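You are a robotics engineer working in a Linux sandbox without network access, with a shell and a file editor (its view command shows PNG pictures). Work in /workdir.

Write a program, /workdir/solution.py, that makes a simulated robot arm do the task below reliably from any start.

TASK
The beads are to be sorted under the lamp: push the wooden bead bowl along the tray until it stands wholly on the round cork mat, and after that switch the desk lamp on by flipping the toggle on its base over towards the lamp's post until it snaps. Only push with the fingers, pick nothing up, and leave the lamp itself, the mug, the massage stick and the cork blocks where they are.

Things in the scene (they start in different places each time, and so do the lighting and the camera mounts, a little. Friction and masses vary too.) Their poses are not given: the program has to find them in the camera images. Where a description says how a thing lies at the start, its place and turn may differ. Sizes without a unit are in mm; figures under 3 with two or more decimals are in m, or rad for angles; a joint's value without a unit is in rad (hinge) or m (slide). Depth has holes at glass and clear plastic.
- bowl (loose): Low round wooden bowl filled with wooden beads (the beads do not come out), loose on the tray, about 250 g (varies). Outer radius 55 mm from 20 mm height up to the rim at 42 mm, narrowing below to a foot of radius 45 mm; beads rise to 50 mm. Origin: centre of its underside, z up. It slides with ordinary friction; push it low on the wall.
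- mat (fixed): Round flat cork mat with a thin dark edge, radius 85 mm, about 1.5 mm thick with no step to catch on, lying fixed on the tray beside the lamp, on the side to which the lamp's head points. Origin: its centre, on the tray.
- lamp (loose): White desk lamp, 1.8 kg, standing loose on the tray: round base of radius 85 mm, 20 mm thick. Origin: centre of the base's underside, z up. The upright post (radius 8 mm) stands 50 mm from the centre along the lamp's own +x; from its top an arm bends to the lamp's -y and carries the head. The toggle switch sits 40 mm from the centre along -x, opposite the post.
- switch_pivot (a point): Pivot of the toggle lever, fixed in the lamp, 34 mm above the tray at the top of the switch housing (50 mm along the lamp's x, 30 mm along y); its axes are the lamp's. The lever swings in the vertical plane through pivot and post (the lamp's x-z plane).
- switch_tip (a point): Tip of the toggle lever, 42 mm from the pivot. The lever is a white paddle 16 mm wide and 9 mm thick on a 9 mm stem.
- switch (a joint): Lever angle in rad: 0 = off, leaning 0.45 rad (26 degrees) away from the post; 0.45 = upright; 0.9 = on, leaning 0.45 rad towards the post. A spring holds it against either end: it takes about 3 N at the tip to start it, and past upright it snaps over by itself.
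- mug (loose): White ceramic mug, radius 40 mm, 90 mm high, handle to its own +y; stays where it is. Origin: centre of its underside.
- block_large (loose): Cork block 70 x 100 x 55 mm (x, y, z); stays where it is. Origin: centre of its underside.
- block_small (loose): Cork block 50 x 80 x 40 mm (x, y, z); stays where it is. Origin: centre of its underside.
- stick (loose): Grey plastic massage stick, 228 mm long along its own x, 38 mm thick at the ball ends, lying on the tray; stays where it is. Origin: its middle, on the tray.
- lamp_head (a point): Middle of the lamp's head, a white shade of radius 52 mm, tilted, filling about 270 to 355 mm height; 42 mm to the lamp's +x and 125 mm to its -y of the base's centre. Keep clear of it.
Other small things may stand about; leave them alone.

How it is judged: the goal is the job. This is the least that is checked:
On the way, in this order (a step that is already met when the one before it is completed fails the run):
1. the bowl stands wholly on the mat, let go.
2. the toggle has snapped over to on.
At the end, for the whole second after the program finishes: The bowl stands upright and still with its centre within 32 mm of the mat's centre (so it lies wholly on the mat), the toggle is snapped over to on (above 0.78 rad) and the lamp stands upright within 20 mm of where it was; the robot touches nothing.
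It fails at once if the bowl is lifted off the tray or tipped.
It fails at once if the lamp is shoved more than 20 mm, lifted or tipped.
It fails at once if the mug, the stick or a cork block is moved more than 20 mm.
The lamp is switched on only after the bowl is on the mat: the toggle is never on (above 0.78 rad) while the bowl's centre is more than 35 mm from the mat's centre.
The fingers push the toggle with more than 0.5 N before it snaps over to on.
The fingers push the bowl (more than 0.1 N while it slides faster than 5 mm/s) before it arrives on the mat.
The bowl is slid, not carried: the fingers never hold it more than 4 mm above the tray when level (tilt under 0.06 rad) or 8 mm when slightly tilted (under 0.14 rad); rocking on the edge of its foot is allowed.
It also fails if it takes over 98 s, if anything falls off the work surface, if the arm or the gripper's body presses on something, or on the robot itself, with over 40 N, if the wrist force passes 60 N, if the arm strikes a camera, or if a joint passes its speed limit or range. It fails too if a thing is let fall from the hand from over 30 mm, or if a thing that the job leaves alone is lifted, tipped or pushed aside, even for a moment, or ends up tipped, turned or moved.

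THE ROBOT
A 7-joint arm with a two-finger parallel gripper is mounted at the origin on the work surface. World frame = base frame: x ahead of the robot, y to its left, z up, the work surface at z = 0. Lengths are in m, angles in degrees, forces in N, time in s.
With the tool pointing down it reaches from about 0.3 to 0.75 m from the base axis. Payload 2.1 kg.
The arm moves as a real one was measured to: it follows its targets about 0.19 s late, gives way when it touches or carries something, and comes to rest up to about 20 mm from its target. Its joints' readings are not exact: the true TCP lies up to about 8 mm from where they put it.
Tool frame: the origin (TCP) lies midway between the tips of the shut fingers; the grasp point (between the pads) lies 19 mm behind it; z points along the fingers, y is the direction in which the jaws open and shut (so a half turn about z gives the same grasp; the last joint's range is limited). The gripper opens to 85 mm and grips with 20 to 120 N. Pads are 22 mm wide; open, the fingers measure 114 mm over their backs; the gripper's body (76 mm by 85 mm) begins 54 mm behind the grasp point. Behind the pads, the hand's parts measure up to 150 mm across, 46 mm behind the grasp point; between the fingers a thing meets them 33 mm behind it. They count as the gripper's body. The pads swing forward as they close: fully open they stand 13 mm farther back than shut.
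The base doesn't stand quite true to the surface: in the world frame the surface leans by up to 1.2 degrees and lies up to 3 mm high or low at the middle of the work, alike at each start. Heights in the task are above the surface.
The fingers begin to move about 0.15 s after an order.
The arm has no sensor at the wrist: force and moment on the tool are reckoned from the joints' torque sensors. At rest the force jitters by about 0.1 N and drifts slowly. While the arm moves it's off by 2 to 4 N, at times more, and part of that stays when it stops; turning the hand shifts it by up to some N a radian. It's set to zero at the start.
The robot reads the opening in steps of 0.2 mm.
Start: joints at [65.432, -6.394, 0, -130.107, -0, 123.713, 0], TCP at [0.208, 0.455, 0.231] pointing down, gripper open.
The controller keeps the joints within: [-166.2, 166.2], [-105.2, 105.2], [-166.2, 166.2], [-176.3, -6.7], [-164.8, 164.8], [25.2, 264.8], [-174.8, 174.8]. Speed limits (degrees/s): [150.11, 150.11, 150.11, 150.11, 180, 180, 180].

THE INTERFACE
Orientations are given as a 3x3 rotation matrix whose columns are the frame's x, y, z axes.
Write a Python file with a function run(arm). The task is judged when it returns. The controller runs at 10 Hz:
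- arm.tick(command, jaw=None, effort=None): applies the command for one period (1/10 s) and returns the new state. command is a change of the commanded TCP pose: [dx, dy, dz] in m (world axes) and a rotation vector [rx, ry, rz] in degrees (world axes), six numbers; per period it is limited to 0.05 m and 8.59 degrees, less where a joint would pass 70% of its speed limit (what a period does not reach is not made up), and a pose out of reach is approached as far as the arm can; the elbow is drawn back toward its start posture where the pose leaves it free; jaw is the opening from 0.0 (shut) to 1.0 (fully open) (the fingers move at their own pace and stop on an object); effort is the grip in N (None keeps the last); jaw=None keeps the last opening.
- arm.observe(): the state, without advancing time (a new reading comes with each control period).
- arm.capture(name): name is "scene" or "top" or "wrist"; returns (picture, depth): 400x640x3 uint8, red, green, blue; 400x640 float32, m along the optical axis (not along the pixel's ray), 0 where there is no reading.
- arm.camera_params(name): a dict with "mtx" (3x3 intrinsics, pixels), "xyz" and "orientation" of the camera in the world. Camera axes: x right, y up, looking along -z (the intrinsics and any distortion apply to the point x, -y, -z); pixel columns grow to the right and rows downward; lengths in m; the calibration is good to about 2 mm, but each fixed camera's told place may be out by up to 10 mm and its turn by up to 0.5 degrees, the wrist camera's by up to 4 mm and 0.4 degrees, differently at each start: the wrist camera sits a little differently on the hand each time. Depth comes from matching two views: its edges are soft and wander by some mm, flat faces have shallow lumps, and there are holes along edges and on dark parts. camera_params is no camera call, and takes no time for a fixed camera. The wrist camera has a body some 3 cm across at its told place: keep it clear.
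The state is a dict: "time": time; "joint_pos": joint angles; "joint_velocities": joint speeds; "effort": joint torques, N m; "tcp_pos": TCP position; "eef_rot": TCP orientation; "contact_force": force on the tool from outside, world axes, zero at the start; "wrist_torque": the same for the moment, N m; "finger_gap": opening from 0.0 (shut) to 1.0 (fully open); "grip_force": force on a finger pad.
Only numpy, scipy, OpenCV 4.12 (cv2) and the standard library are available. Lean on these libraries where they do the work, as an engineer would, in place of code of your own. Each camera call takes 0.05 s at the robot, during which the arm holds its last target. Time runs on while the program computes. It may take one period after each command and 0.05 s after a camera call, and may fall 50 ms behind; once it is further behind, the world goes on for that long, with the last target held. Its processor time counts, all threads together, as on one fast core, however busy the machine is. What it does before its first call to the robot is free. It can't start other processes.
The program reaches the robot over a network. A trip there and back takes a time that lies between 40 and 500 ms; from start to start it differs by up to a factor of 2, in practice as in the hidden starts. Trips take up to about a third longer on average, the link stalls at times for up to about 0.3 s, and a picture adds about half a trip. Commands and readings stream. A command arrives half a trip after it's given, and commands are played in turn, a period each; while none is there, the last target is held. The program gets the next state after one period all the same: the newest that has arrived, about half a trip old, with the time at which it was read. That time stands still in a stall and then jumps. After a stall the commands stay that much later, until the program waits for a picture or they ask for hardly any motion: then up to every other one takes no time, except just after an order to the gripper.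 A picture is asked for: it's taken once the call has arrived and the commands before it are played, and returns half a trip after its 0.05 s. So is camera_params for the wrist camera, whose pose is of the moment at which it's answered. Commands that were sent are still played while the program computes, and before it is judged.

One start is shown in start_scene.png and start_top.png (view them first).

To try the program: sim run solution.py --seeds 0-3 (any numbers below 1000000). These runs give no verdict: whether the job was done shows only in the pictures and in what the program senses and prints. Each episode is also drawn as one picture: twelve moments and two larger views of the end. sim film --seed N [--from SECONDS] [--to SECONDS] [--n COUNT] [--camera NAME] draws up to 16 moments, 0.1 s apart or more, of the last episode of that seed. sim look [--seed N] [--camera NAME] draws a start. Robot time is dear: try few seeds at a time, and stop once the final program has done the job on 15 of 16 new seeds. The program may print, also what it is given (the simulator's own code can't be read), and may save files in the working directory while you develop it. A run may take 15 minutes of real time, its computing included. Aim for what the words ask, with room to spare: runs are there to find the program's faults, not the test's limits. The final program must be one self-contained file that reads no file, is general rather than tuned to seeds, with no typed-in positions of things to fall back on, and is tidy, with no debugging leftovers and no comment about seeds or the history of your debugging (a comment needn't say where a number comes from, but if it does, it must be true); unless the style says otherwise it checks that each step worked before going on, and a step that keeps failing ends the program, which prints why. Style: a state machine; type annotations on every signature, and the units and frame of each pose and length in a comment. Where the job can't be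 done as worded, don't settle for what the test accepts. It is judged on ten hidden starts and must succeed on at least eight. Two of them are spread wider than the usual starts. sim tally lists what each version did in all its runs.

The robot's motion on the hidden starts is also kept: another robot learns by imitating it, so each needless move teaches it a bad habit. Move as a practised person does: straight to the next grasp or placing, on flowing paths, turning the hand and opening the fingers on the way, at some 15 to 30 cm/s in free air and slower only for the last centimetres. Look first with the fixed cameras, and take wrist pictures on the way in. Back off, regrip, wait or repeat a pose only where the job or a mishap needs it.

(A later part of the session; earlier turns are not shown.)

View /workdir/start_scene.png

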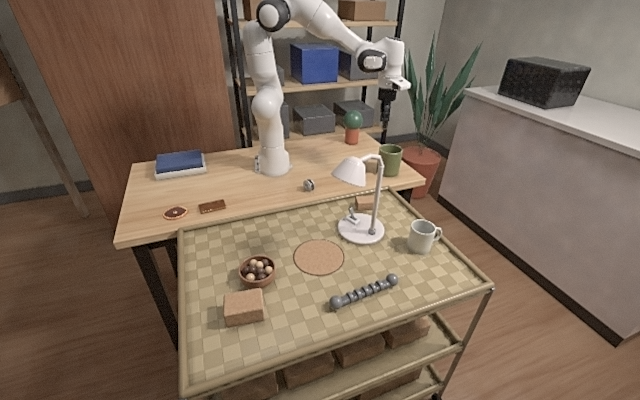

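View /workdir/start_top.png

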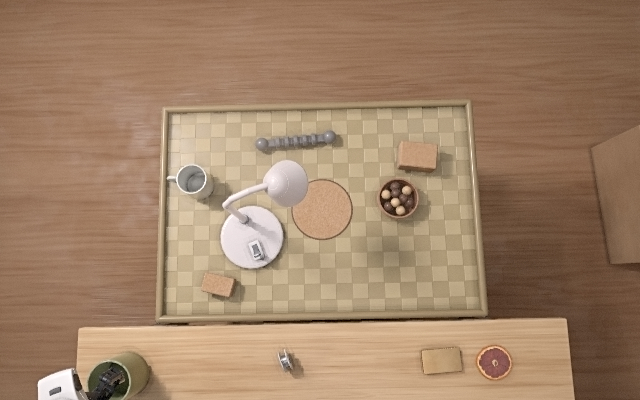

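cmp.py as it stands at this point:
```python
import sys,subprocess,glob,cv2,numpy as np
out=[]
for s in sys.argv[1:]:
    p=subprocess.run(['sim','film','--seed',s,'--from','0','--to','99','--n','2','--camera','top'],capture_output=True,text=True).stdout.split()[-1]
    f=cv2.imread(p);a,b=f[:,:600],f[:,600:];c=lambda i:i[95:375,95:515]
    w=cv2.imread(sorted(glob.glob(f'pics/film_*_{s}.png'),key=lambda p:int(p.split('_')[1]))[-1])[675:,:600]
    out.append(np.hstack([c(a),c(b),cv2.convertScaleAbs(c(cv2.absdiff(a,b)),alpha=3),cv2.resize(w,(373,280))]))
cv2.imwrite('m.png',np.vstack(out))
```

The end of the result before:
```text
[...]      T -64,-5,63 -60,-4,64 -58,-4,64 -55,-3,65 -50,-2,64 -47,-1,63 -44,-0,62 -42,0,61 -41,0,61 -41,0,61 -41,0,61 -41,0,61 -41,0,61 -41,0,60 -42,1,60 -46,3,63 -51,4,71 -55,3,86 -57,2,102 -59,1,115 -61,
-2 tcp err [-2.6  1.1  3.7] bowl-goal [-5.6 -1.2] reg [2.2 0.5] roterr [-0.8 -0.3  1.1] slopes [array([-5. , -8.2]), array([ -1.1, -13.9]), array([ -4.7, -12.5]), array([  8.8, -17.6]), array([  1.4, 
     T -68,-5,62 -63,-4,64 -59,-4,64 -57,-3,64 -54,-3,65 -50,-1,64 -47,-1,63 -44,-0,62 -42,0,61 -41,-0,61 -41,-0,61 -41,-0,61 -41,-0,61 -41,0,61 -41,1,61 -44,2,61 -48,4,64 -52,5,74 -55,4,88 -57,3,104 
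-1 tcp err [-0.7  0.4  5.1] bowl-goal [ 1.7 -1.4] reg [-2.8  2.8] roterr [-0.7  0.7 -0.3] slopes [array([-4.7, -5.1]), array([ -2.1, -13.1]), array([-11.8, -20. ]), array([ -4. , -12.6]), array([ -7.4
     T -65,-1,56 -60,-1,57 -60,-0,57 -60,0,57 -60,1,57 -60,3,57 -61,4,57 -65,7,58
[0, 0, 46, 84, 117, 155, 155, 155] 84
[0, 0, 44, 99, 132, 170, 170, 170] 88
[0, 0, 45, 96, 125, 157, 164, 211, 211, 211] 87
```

```bash
cd /workdir; awk 'length>120{print FILENAME":"FNR}' solution.py; md5sum solution.py; sim run solution.py --seeds 200-205 | grep -v "drawn\|printed"; python3 cmp.py 200 201 202 203 204 205
```

View /workdir/m.png

```text
6b7023d05566ebe8517e863af77355fe  solution.py
seed 200: ran (19.32 s, 0.34 s of it while the program computed)
  peaks (forces smoothed over 0.04 s; joint_speed as a share of its limit): {'wrist_N': 4.68, 'joint_speed': 0.43}
    the bowl is 6 mm from the mat's centre
    the toggle's end is -20 mm from its pivot towards the post
    the toggle's end is +11 mm from its pivot towards the post
    done: the bowl is on the mat and the lamp is on
seed 201: ran (20.32 s, 0.35 s of it while the program computed)
  peaks (forces smoothed over 0.04 s; joint_speed as a share of its limit): {'wrist_N': 3.72, 'joint_speed': 0.34}
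    the bowl is 8 mm from the mat's centre
    the toggle's end is -19 mm from its pivot towards the post
    the toggle's end is +12 mm from its pivot towards the post
    done: the bowl is on the mat and the lamp is on
seed 202: ran (20.58 s, 0.36 s of it while the program computed)
  peaks (forces smoothed over 0.04 s; joint_speed as a share of its limit): {'wrist_N': 4.63, 'joint_speed': 0.41}
    the bowl is 12 mm from the mat's centre
    the toggle's end is -18 mm from its pivot towards the post
    the toggle's end is +12 mm from its pivot towards the post
    done: the bowl is on the mat and the lamp is on
seed 203: ran (20.12 s, 0.38 s of it while the program computed)
  peaks (forces smoothed over 0.04 s; joint_speed as a share of its limit): {'wrist_N': 4.46, 'joint_speed': 0.31}
    the bowl is 2 mm from the mat's centre
    the toggle's end is -18 mm from its pivot towards the post
    the toggle's end is +12 mm from its pivot towards the post
    done: the bowl is on the mat and the lamp is on
seed 204: ran (20.56 s, 0.24 s of it while the program computed)
  peaks (forces smoothed over 0.04 s; joint_speed as a share of its limit): {'wrist_N': 6.47, 'joint_speed': 0.23}
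    the bowl is 7 mm from the mat's centre
    the toggle's end is -18 mm from its pivot towards the post
    the toggle's end is +12 mm from its pivot towards the post
    done: the bowl is on the mat and the lamp is on
seed 205: ran (19.25 s, 0.37 s of it while the program computed)
  peaks (forces smoothed over 0.04 s; joint_speed as a share of its limit): {'wrist_N': 3.72, 'joint_speed': 0.25}
    the bowl is 5 mm from the mat's centre
    the toggle's end is -18 mm from its pivot towards the post
    the toggle's end is +12 mm from its pivot towards the post
    done: the bowl is on the mat and the lamp is on
6 run
```

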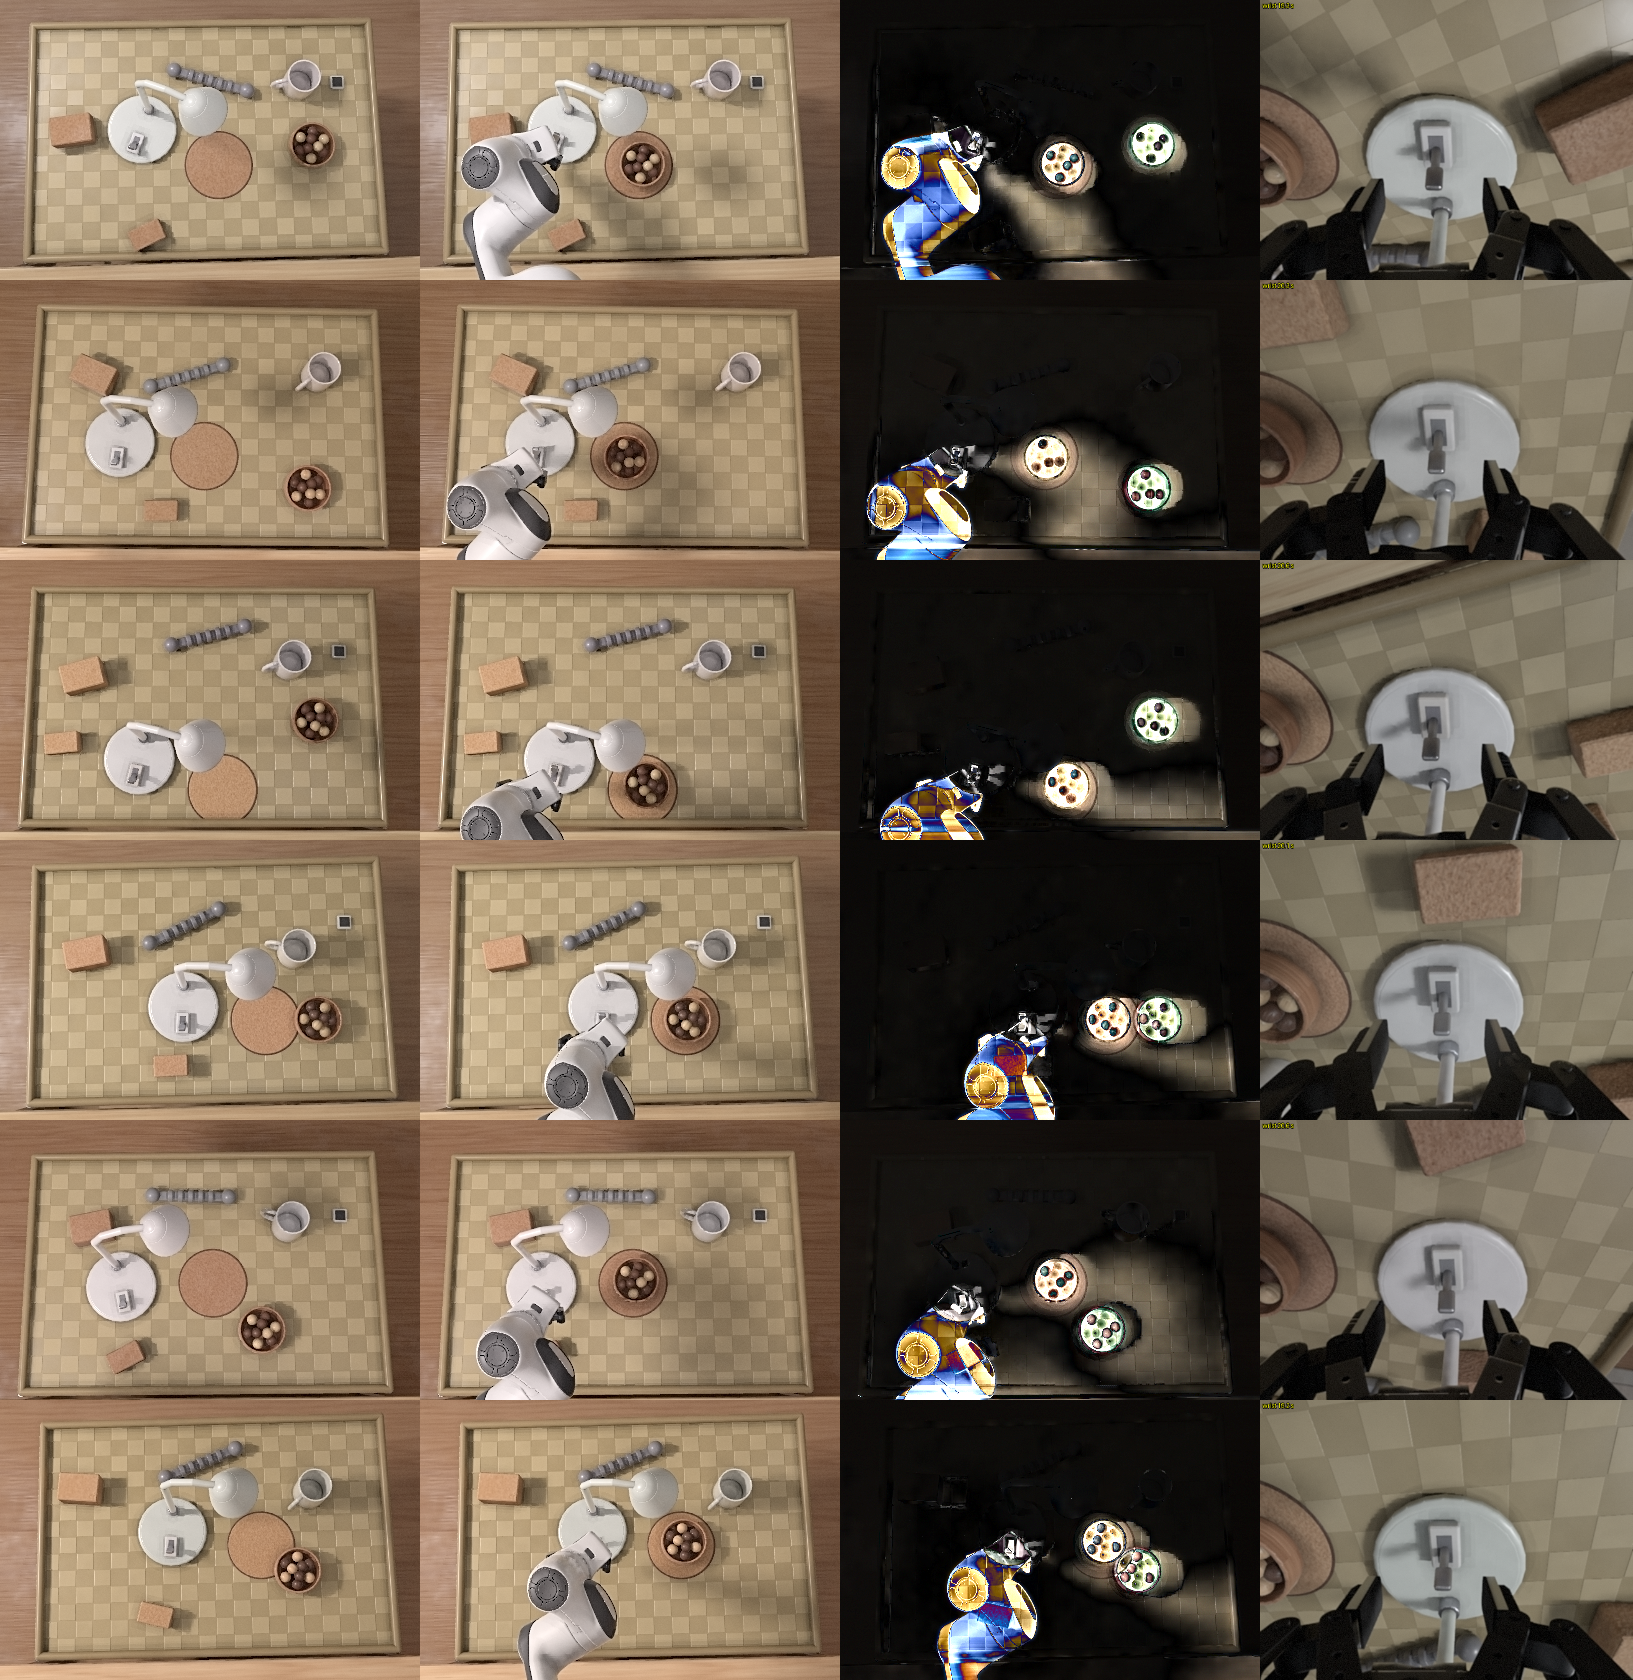

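```bash
cd /workdir; python3 - <<'E'
s=open('cmp.py').read()
s=s.replace("    out.append(np.hstack([c(a),c(b),cv2.convertScaleAbs(c(cv2.absdiff(a,b)),alpha=3),cv2.resize(w,(373,280))]))","""    p=subprocess.run(['sim','film','--seed',s,'--from','0','--to','99','--n','2','--camera','scene'],capture_output=True,text=True).stdout.split()[-1]
    g=cv2.imread(p);e=lambda i:cv2.resize(i[170:380,170:520],(466,280))
    out.append(np.hstack([c(b),cv2.convertScaleAbs(c(cv2.absdiff(a,b)),alpha=3),e(g[:,:600]),e(g[:,600:]),cv2.resize(w,(280,280))]))""")
open('cmp.py','w').write(s)
E
sim run solution.py --seeds 206-210 | grep -v "drawn\|printed"; python3 cmp.py 203 206 207 208 209 210
```

View /workdir/m.png

```text
seed 206: ran (21.25 s, 0.33 s of it while the program computed)
  peaks (forces smoothed over 0.04 s; joint_speed as a share of its limit): {'wrist_N': 5.33, 'joint_speed': 0.24}
    the bowl is 5 mm from the mat's centre
    the toggle's end is -17 mm from its pivot towards the post
    the toggle's end is +13 mm from its pivot towards the post
    done: the bowl is on the mat and the lamp is on
seed 207: ran (18.07 s, 0.32 s of it while the program computed)
  peaks (forces smoothed over 0.04 s; joint_speed as a share of its limit): {'wrist_N': 3.83, 'joint_speed': 0.42}
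    the bowl is 8 mm from the mat's centre
    the toggle's end is -19 mm from its pivot towards the post
    the toggle's end is +12 mm from its pivot towards the post
    done: the bowl is on the mat and the lamp is on
seed 208: ran (22.39 s, 1.3 s of it while the program computed)
  peaks (forces smoothed over 0.04 s; joint_speed as a share of its limit): {'wrist_N': 3.87, 'joint_speed': 0.54}
    the bowl is 17 mm from the mat's centre
    the toggle's end is -18 mm from its pivot towards the post
    the toggle's end is +12 mm from its pivot towards the post
    done: the bowl is on the mat and the lamp is on
seed 209: ran (20.47 s, 0.39 s of it while the program computed)
  peaks (forces smoothed over 0.04 s; joint_speed as a share of its limit): {'wrist_N': 6.91, 'joint_speed': 0.29}
    the bowl is 5 mm from the mat's centre
    the toggle's end is -18 mm from its pivot towards the post
    the toggle's end is +12 mm from its pivot towards the post
    done: the bowl is on the mat and the lamp is on
seed 210: ran (22.24 s, 0.27 s of it while the program computed)
  peaks (forces smoothed over 0.04 s; joint_speed as a share of its limit): {'wrist_N': 4.62, 'joint_speed': 0.25}
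    the bowl is 5 mm from the mat's centre
    the toggle's end is -17 mm from its pivot towards the post
    the toggle's end is +13 mm from its pivot towards the post
    done: the bowl is on the mat and the lamp is on
5 run
```

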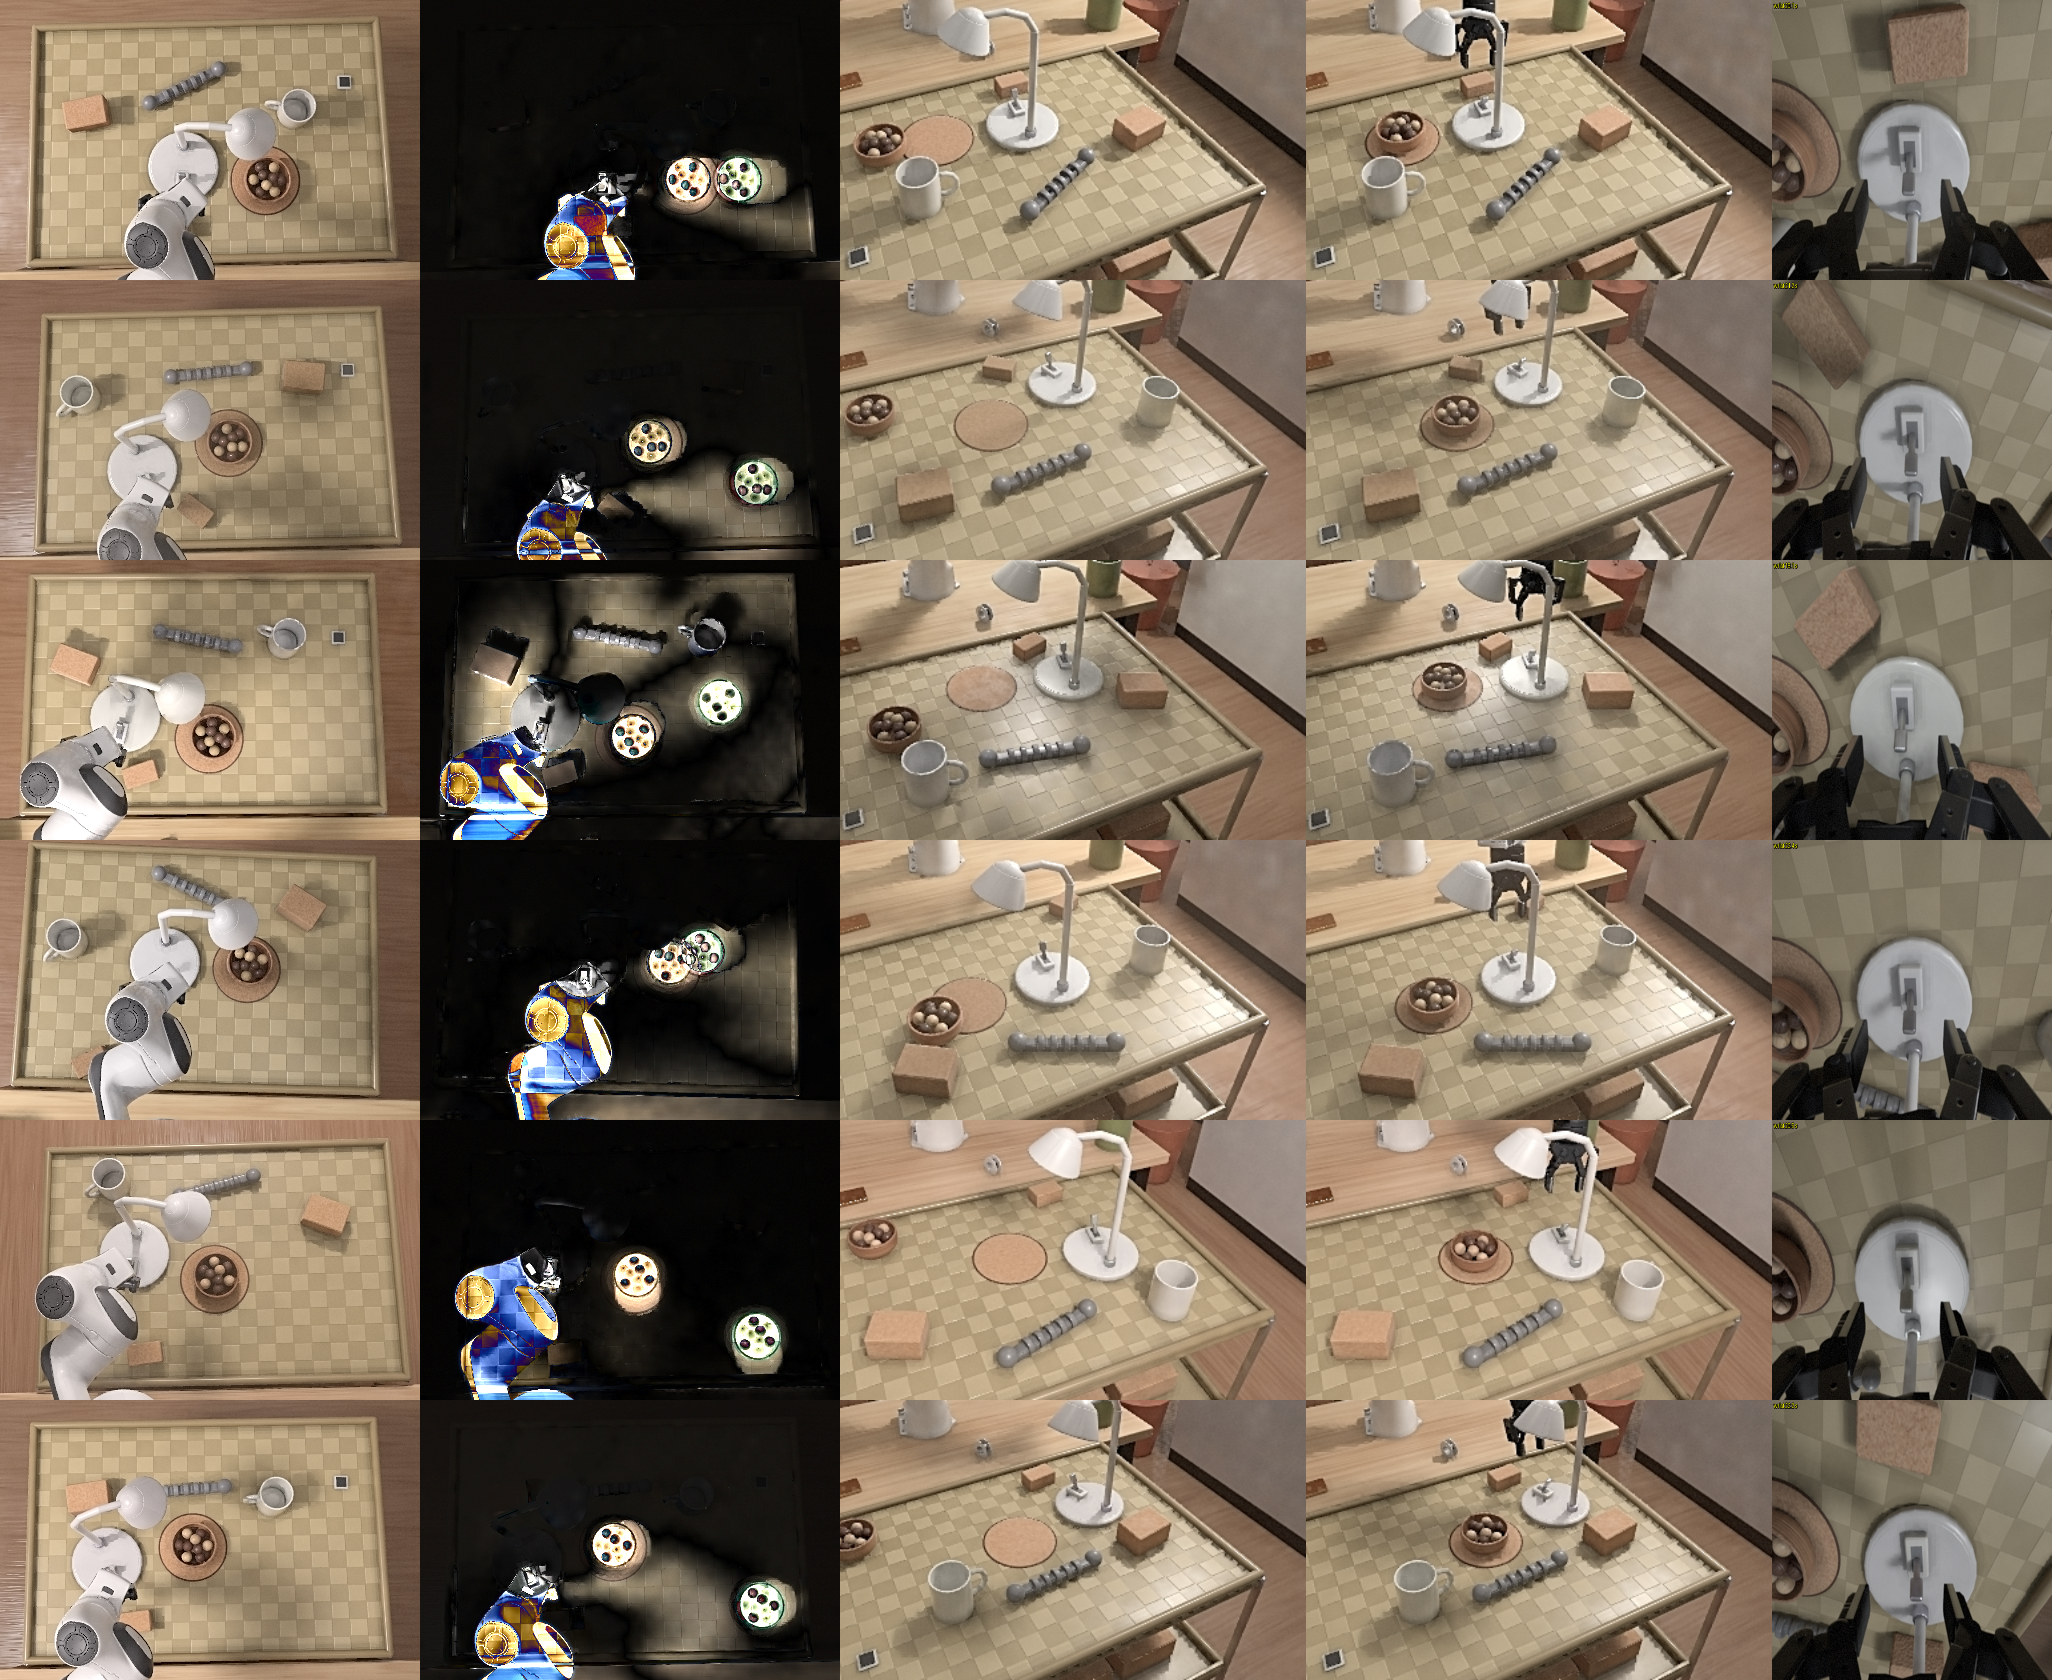

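```bash
cd /workdir; sim run solution.py --seeds 211-215 | grep -v "drawn\|printed"; python3 cmp.py 211 212 213 214 215; md5sum solution.py; sim tally solution.py | tail -8
```

View /workdir/m.png

```text
seed 211: ran (20.39 s, 0.42 s of it while the program computed)
  peaks (forces smoothed over 0.04 s; joint_speed as a share of its limit): {'wrist_N': 5.28, 'joint_speed': 0.34}
    the bowl is 2 mm from the mat's centre
    the toggle's end is -19 mm from its pivot towards the post
    the toggle's end is +11 mm from its pivot towards the post
    done: the bowl is on the mat and the lamp is on
seed 212: ran (17.05 s, 0.33 s of it while the program computed)
  peaks (forces smoothed over 0.04 s; joint_speed as a share of its limit): {'wrist_N': 4.01, 'joint_speed': 0.57}
    the bowl is 7 mm from the mat's centre
    the toggle's end is -18 mm from its pivot towards the post
    the toggle's end is +12 mm from its pivot towards the post
    done: the bowl is on the mat and the lamp is on
seed 213: ran (22.51 s, 0.38 s of it while the program computed)
  peaks (forces smoothed over 0.04 s; joint_speed as a share of its limit): {'wrist_N': 4.87, 'joint_speed': 0.25}
    the bowl is 6 mm from the mat's centre
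    the toggle's end is -17 mm from its pivot towards the post
    the toggle's end is +12 mm from its pivot towards the post
    done: the bowl is on the mat and the lamp is on
seed 214: ran (23.22 s, 0.44 s of it while the program computed)
  peaks (forces smoothed over 0.04 s; joint_speed as a share of its limit): {'wrist_N': 7.24, 'joint_speed': 0.25}
    the bowl is 1 mm from the mat's centre
    the toggle's end is -18 mm from its pivot towards the post
    the toggle's end is +12 mm from its pivot towards the post
    done: the bowl is on the mat and the lamp is on
seed 215: ran (20.03 s, 0.27 s of it while the program computed)
  peaks (forces smoothed over 0.04 s; joint_speed as a share of its limit): {'wrist_N': 5.34, 'joint_speed': 0.27}
    the bowl is 3 mm from the mat's centre
    the toggle's end is -17 mm from its pivot towards the post
    the toggle's end is +12 mm from its pivot towards the post
    done: the bowl is on the mat and the lamp is on
5 run
6b7023d05566ebe8517e863af77355fe  solution.py
version 10, mishap.py: 1 runs, on seeds 27; peak wrist force 10 N, highest fall 0 mm, largest shift of a thing to be left alone 0 mm
version 11, dev.py: 3 runs, on seeds 7,22-23; peak wrist force 5 N, highest fall 0 mm, largest shift of a thing to be left alone 0 mm
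version 12, mishap.py: 1 runs, on seeds 24; peak wrist force 12 N, highest fall 0 mm, largest shift of a thing to be left alone 0 mm
version 13, solution.py: 10 runs, on seeds 100-109; peak wrist force 9 N, highest fall 0 mm, largest shift of a thing to be left alone 0 mm
version 14, dev.py: 1 runs, on seeds 104; peak wrist force 9 N, highest fall 0 mm, largest shift of a thing to be left alone 0 mm
version 15, dev.py: 2 runs, on seeds 101,104; peak wrist force 8 N, highest fall 0 mm, largest shift of a thing to be left alone 0 mm
version 16, mishap.py: 1 runs, on seeds 24; peak wrist force 5 N, highest fall 0 mm, largest shift of a thing to be left alone 0 mm
version 17, solution.py as it stands: 16 runs, on seeds 200-215; peak wrist force 7 N, highest fall 0 mm, largest shift of a thing to be left alone 0 mm
```

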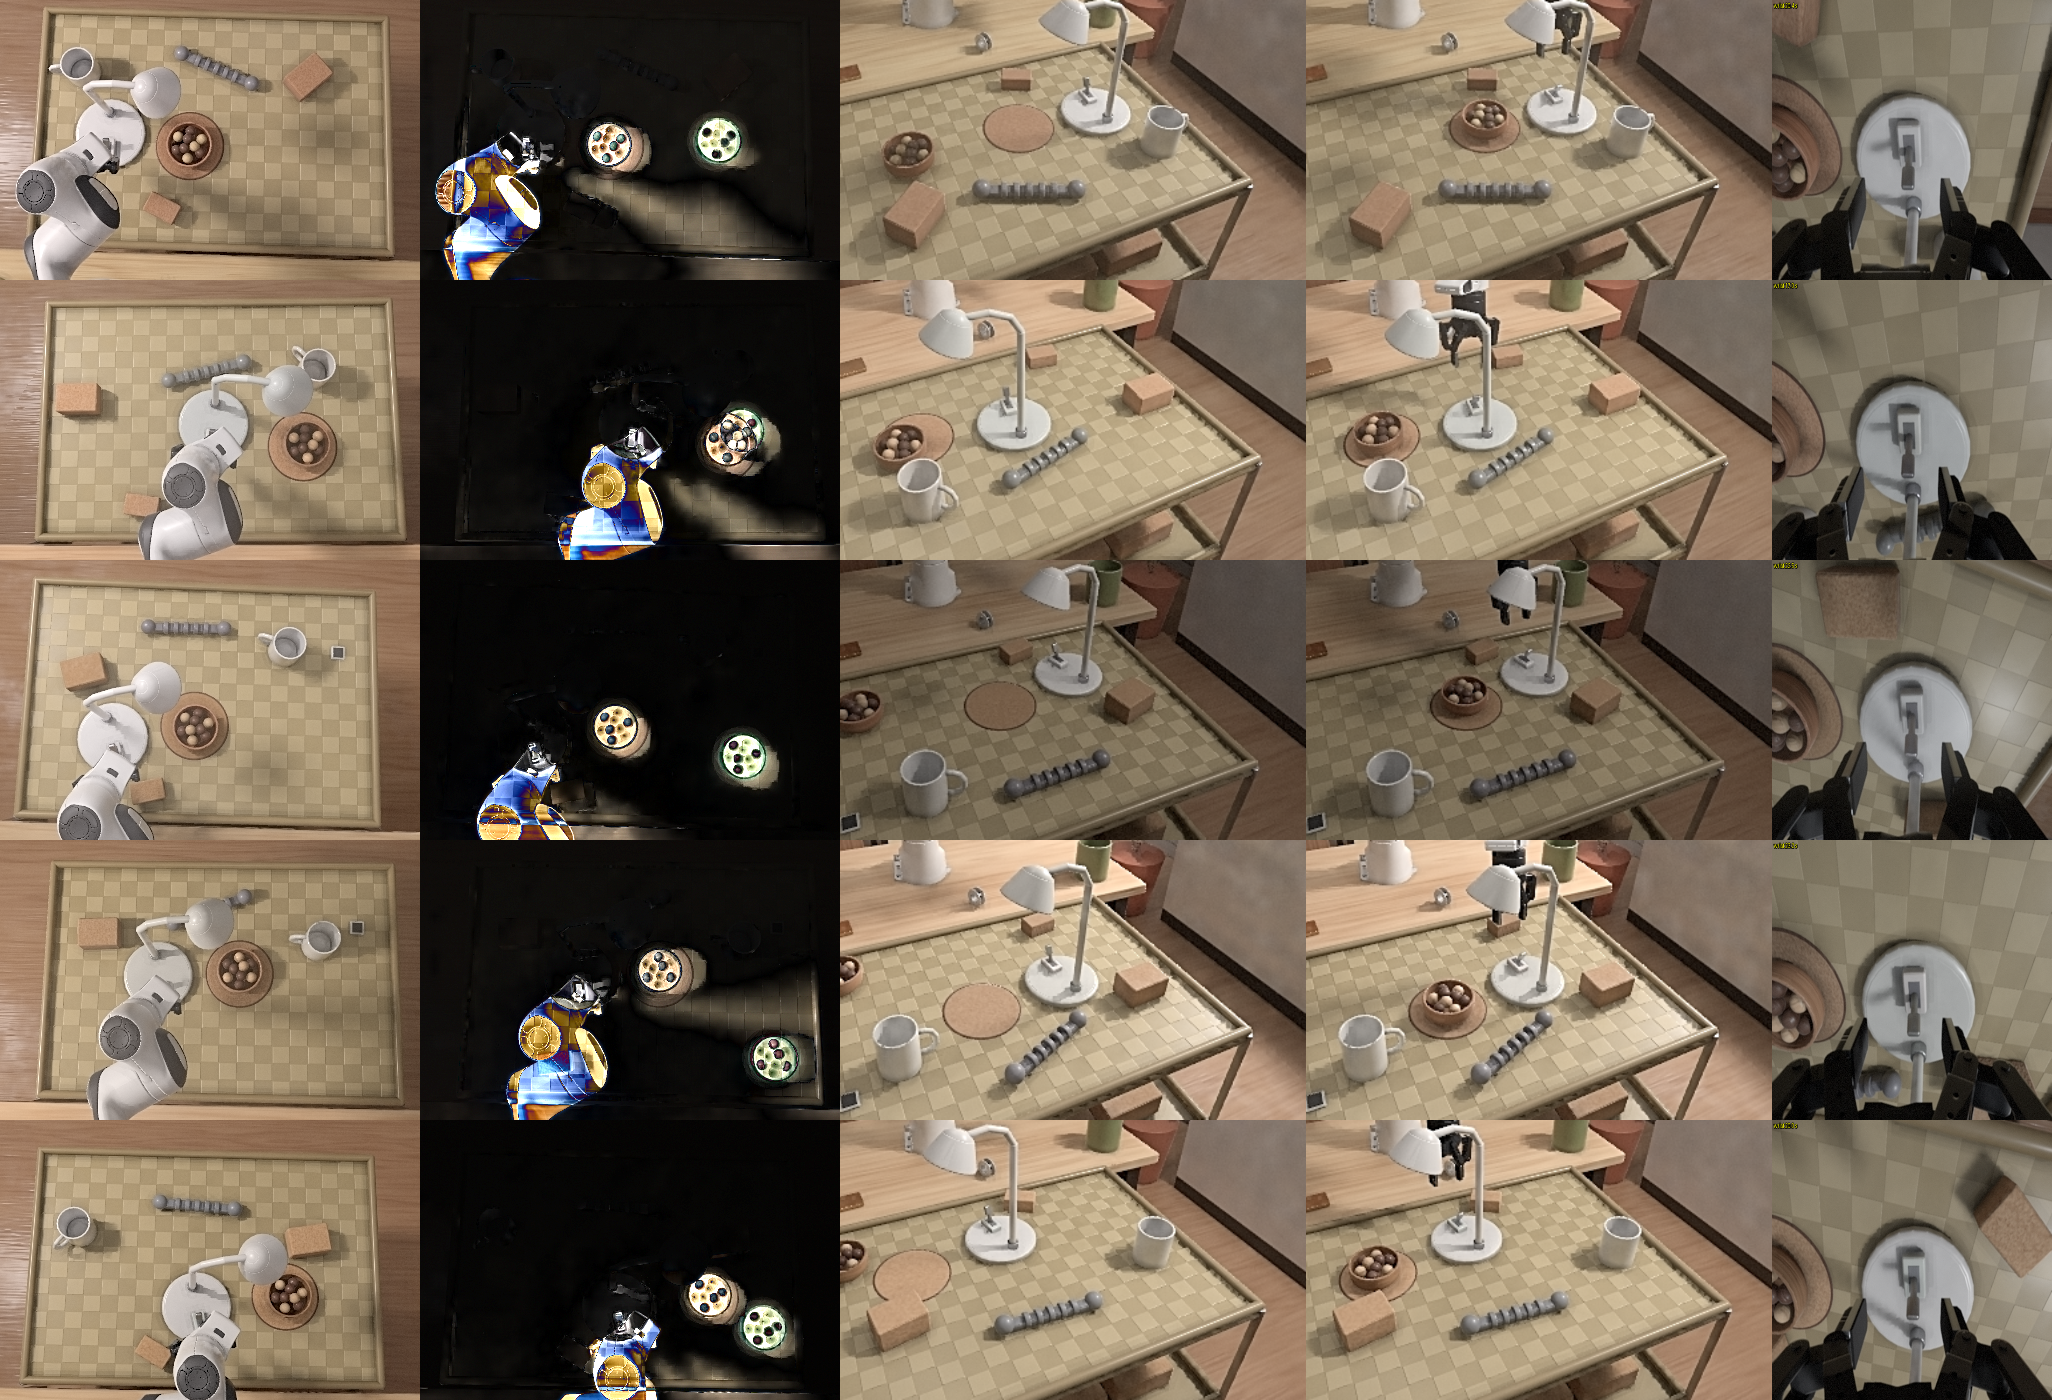

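```bash
cd /workdir && md5sum solution.py && python3 -m py_compile solution.py && sim tally
```

```text
6b7023d05566ebe8517e863af77355fe  solution.py
versions 1-5: 16 runs
version 6, dev.py: 2 runs, on seeds 6-7; peak wrist force 4 N, highest fall 0 mm, largest shift of a thing to be left alone 0 mm
version 7, dev.py: 5 runs, on seeds 4,6,20-22; peak wrist force 5 N, highest fall 0 mm, largest shift of a thing to be left alone 0 mm
version 8, dev.py: 4 runs, on seeds 23-26; peak wrist force 4 N, highest fall 0 mm, largest shift of a thing to be left alone 0 mm
version 9, dev.py: 2 runs, on seeds 23-24; peak wrist force 5 N, highest fall 0 mm, largest shift of a thing to be left alone 0 mm
version 10, mishap.py: 1 runs, on seeds 27; peak wrist force 10 N, highest fall 0 mm, largest shift of a thing to be left alone 0 mm
version 11, dev.py: 3 runs, on seeds 7,22-23; peak wrist force 5 N, highest fall 0 mm, largest shift of a thing to be left alone 0 mm
version 12, mishap.py: 1 runs, on seeds 24; peak wrist force 12 N, highest fall 0 mm, largest shift of a thing to be left alone 0 mm
version 13, solution.py: 10 runs, on seeds 100-109; peak wrist force 9 N, highest fall 0 mm, largest shift of a thing to be left alone 0 mm
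version 14, dev.py: 1 runs, on seeds 104; peak wrist force 9 N, highest fall 0 mm, largest shift of a thing to be left alone 0 mm
version 15, dev.py: 2 runs, on seeds 101,104; peak wrist force 8 N, highest fall 0 mm, largest shift of a thing to be left alone 0 mm
version 16, mishap.py: 1 runs, on seeds 24; peak wrist force 5 N, highest fall 0 mm, largest shift of a thing to be left alone 0 mm
version 17, solution.py as it stands: 16 runs, on seeds 200-215; peak wrist force 7 N, highest fall 0 mm, largest shift of a thing to be left alone 0 mm
```

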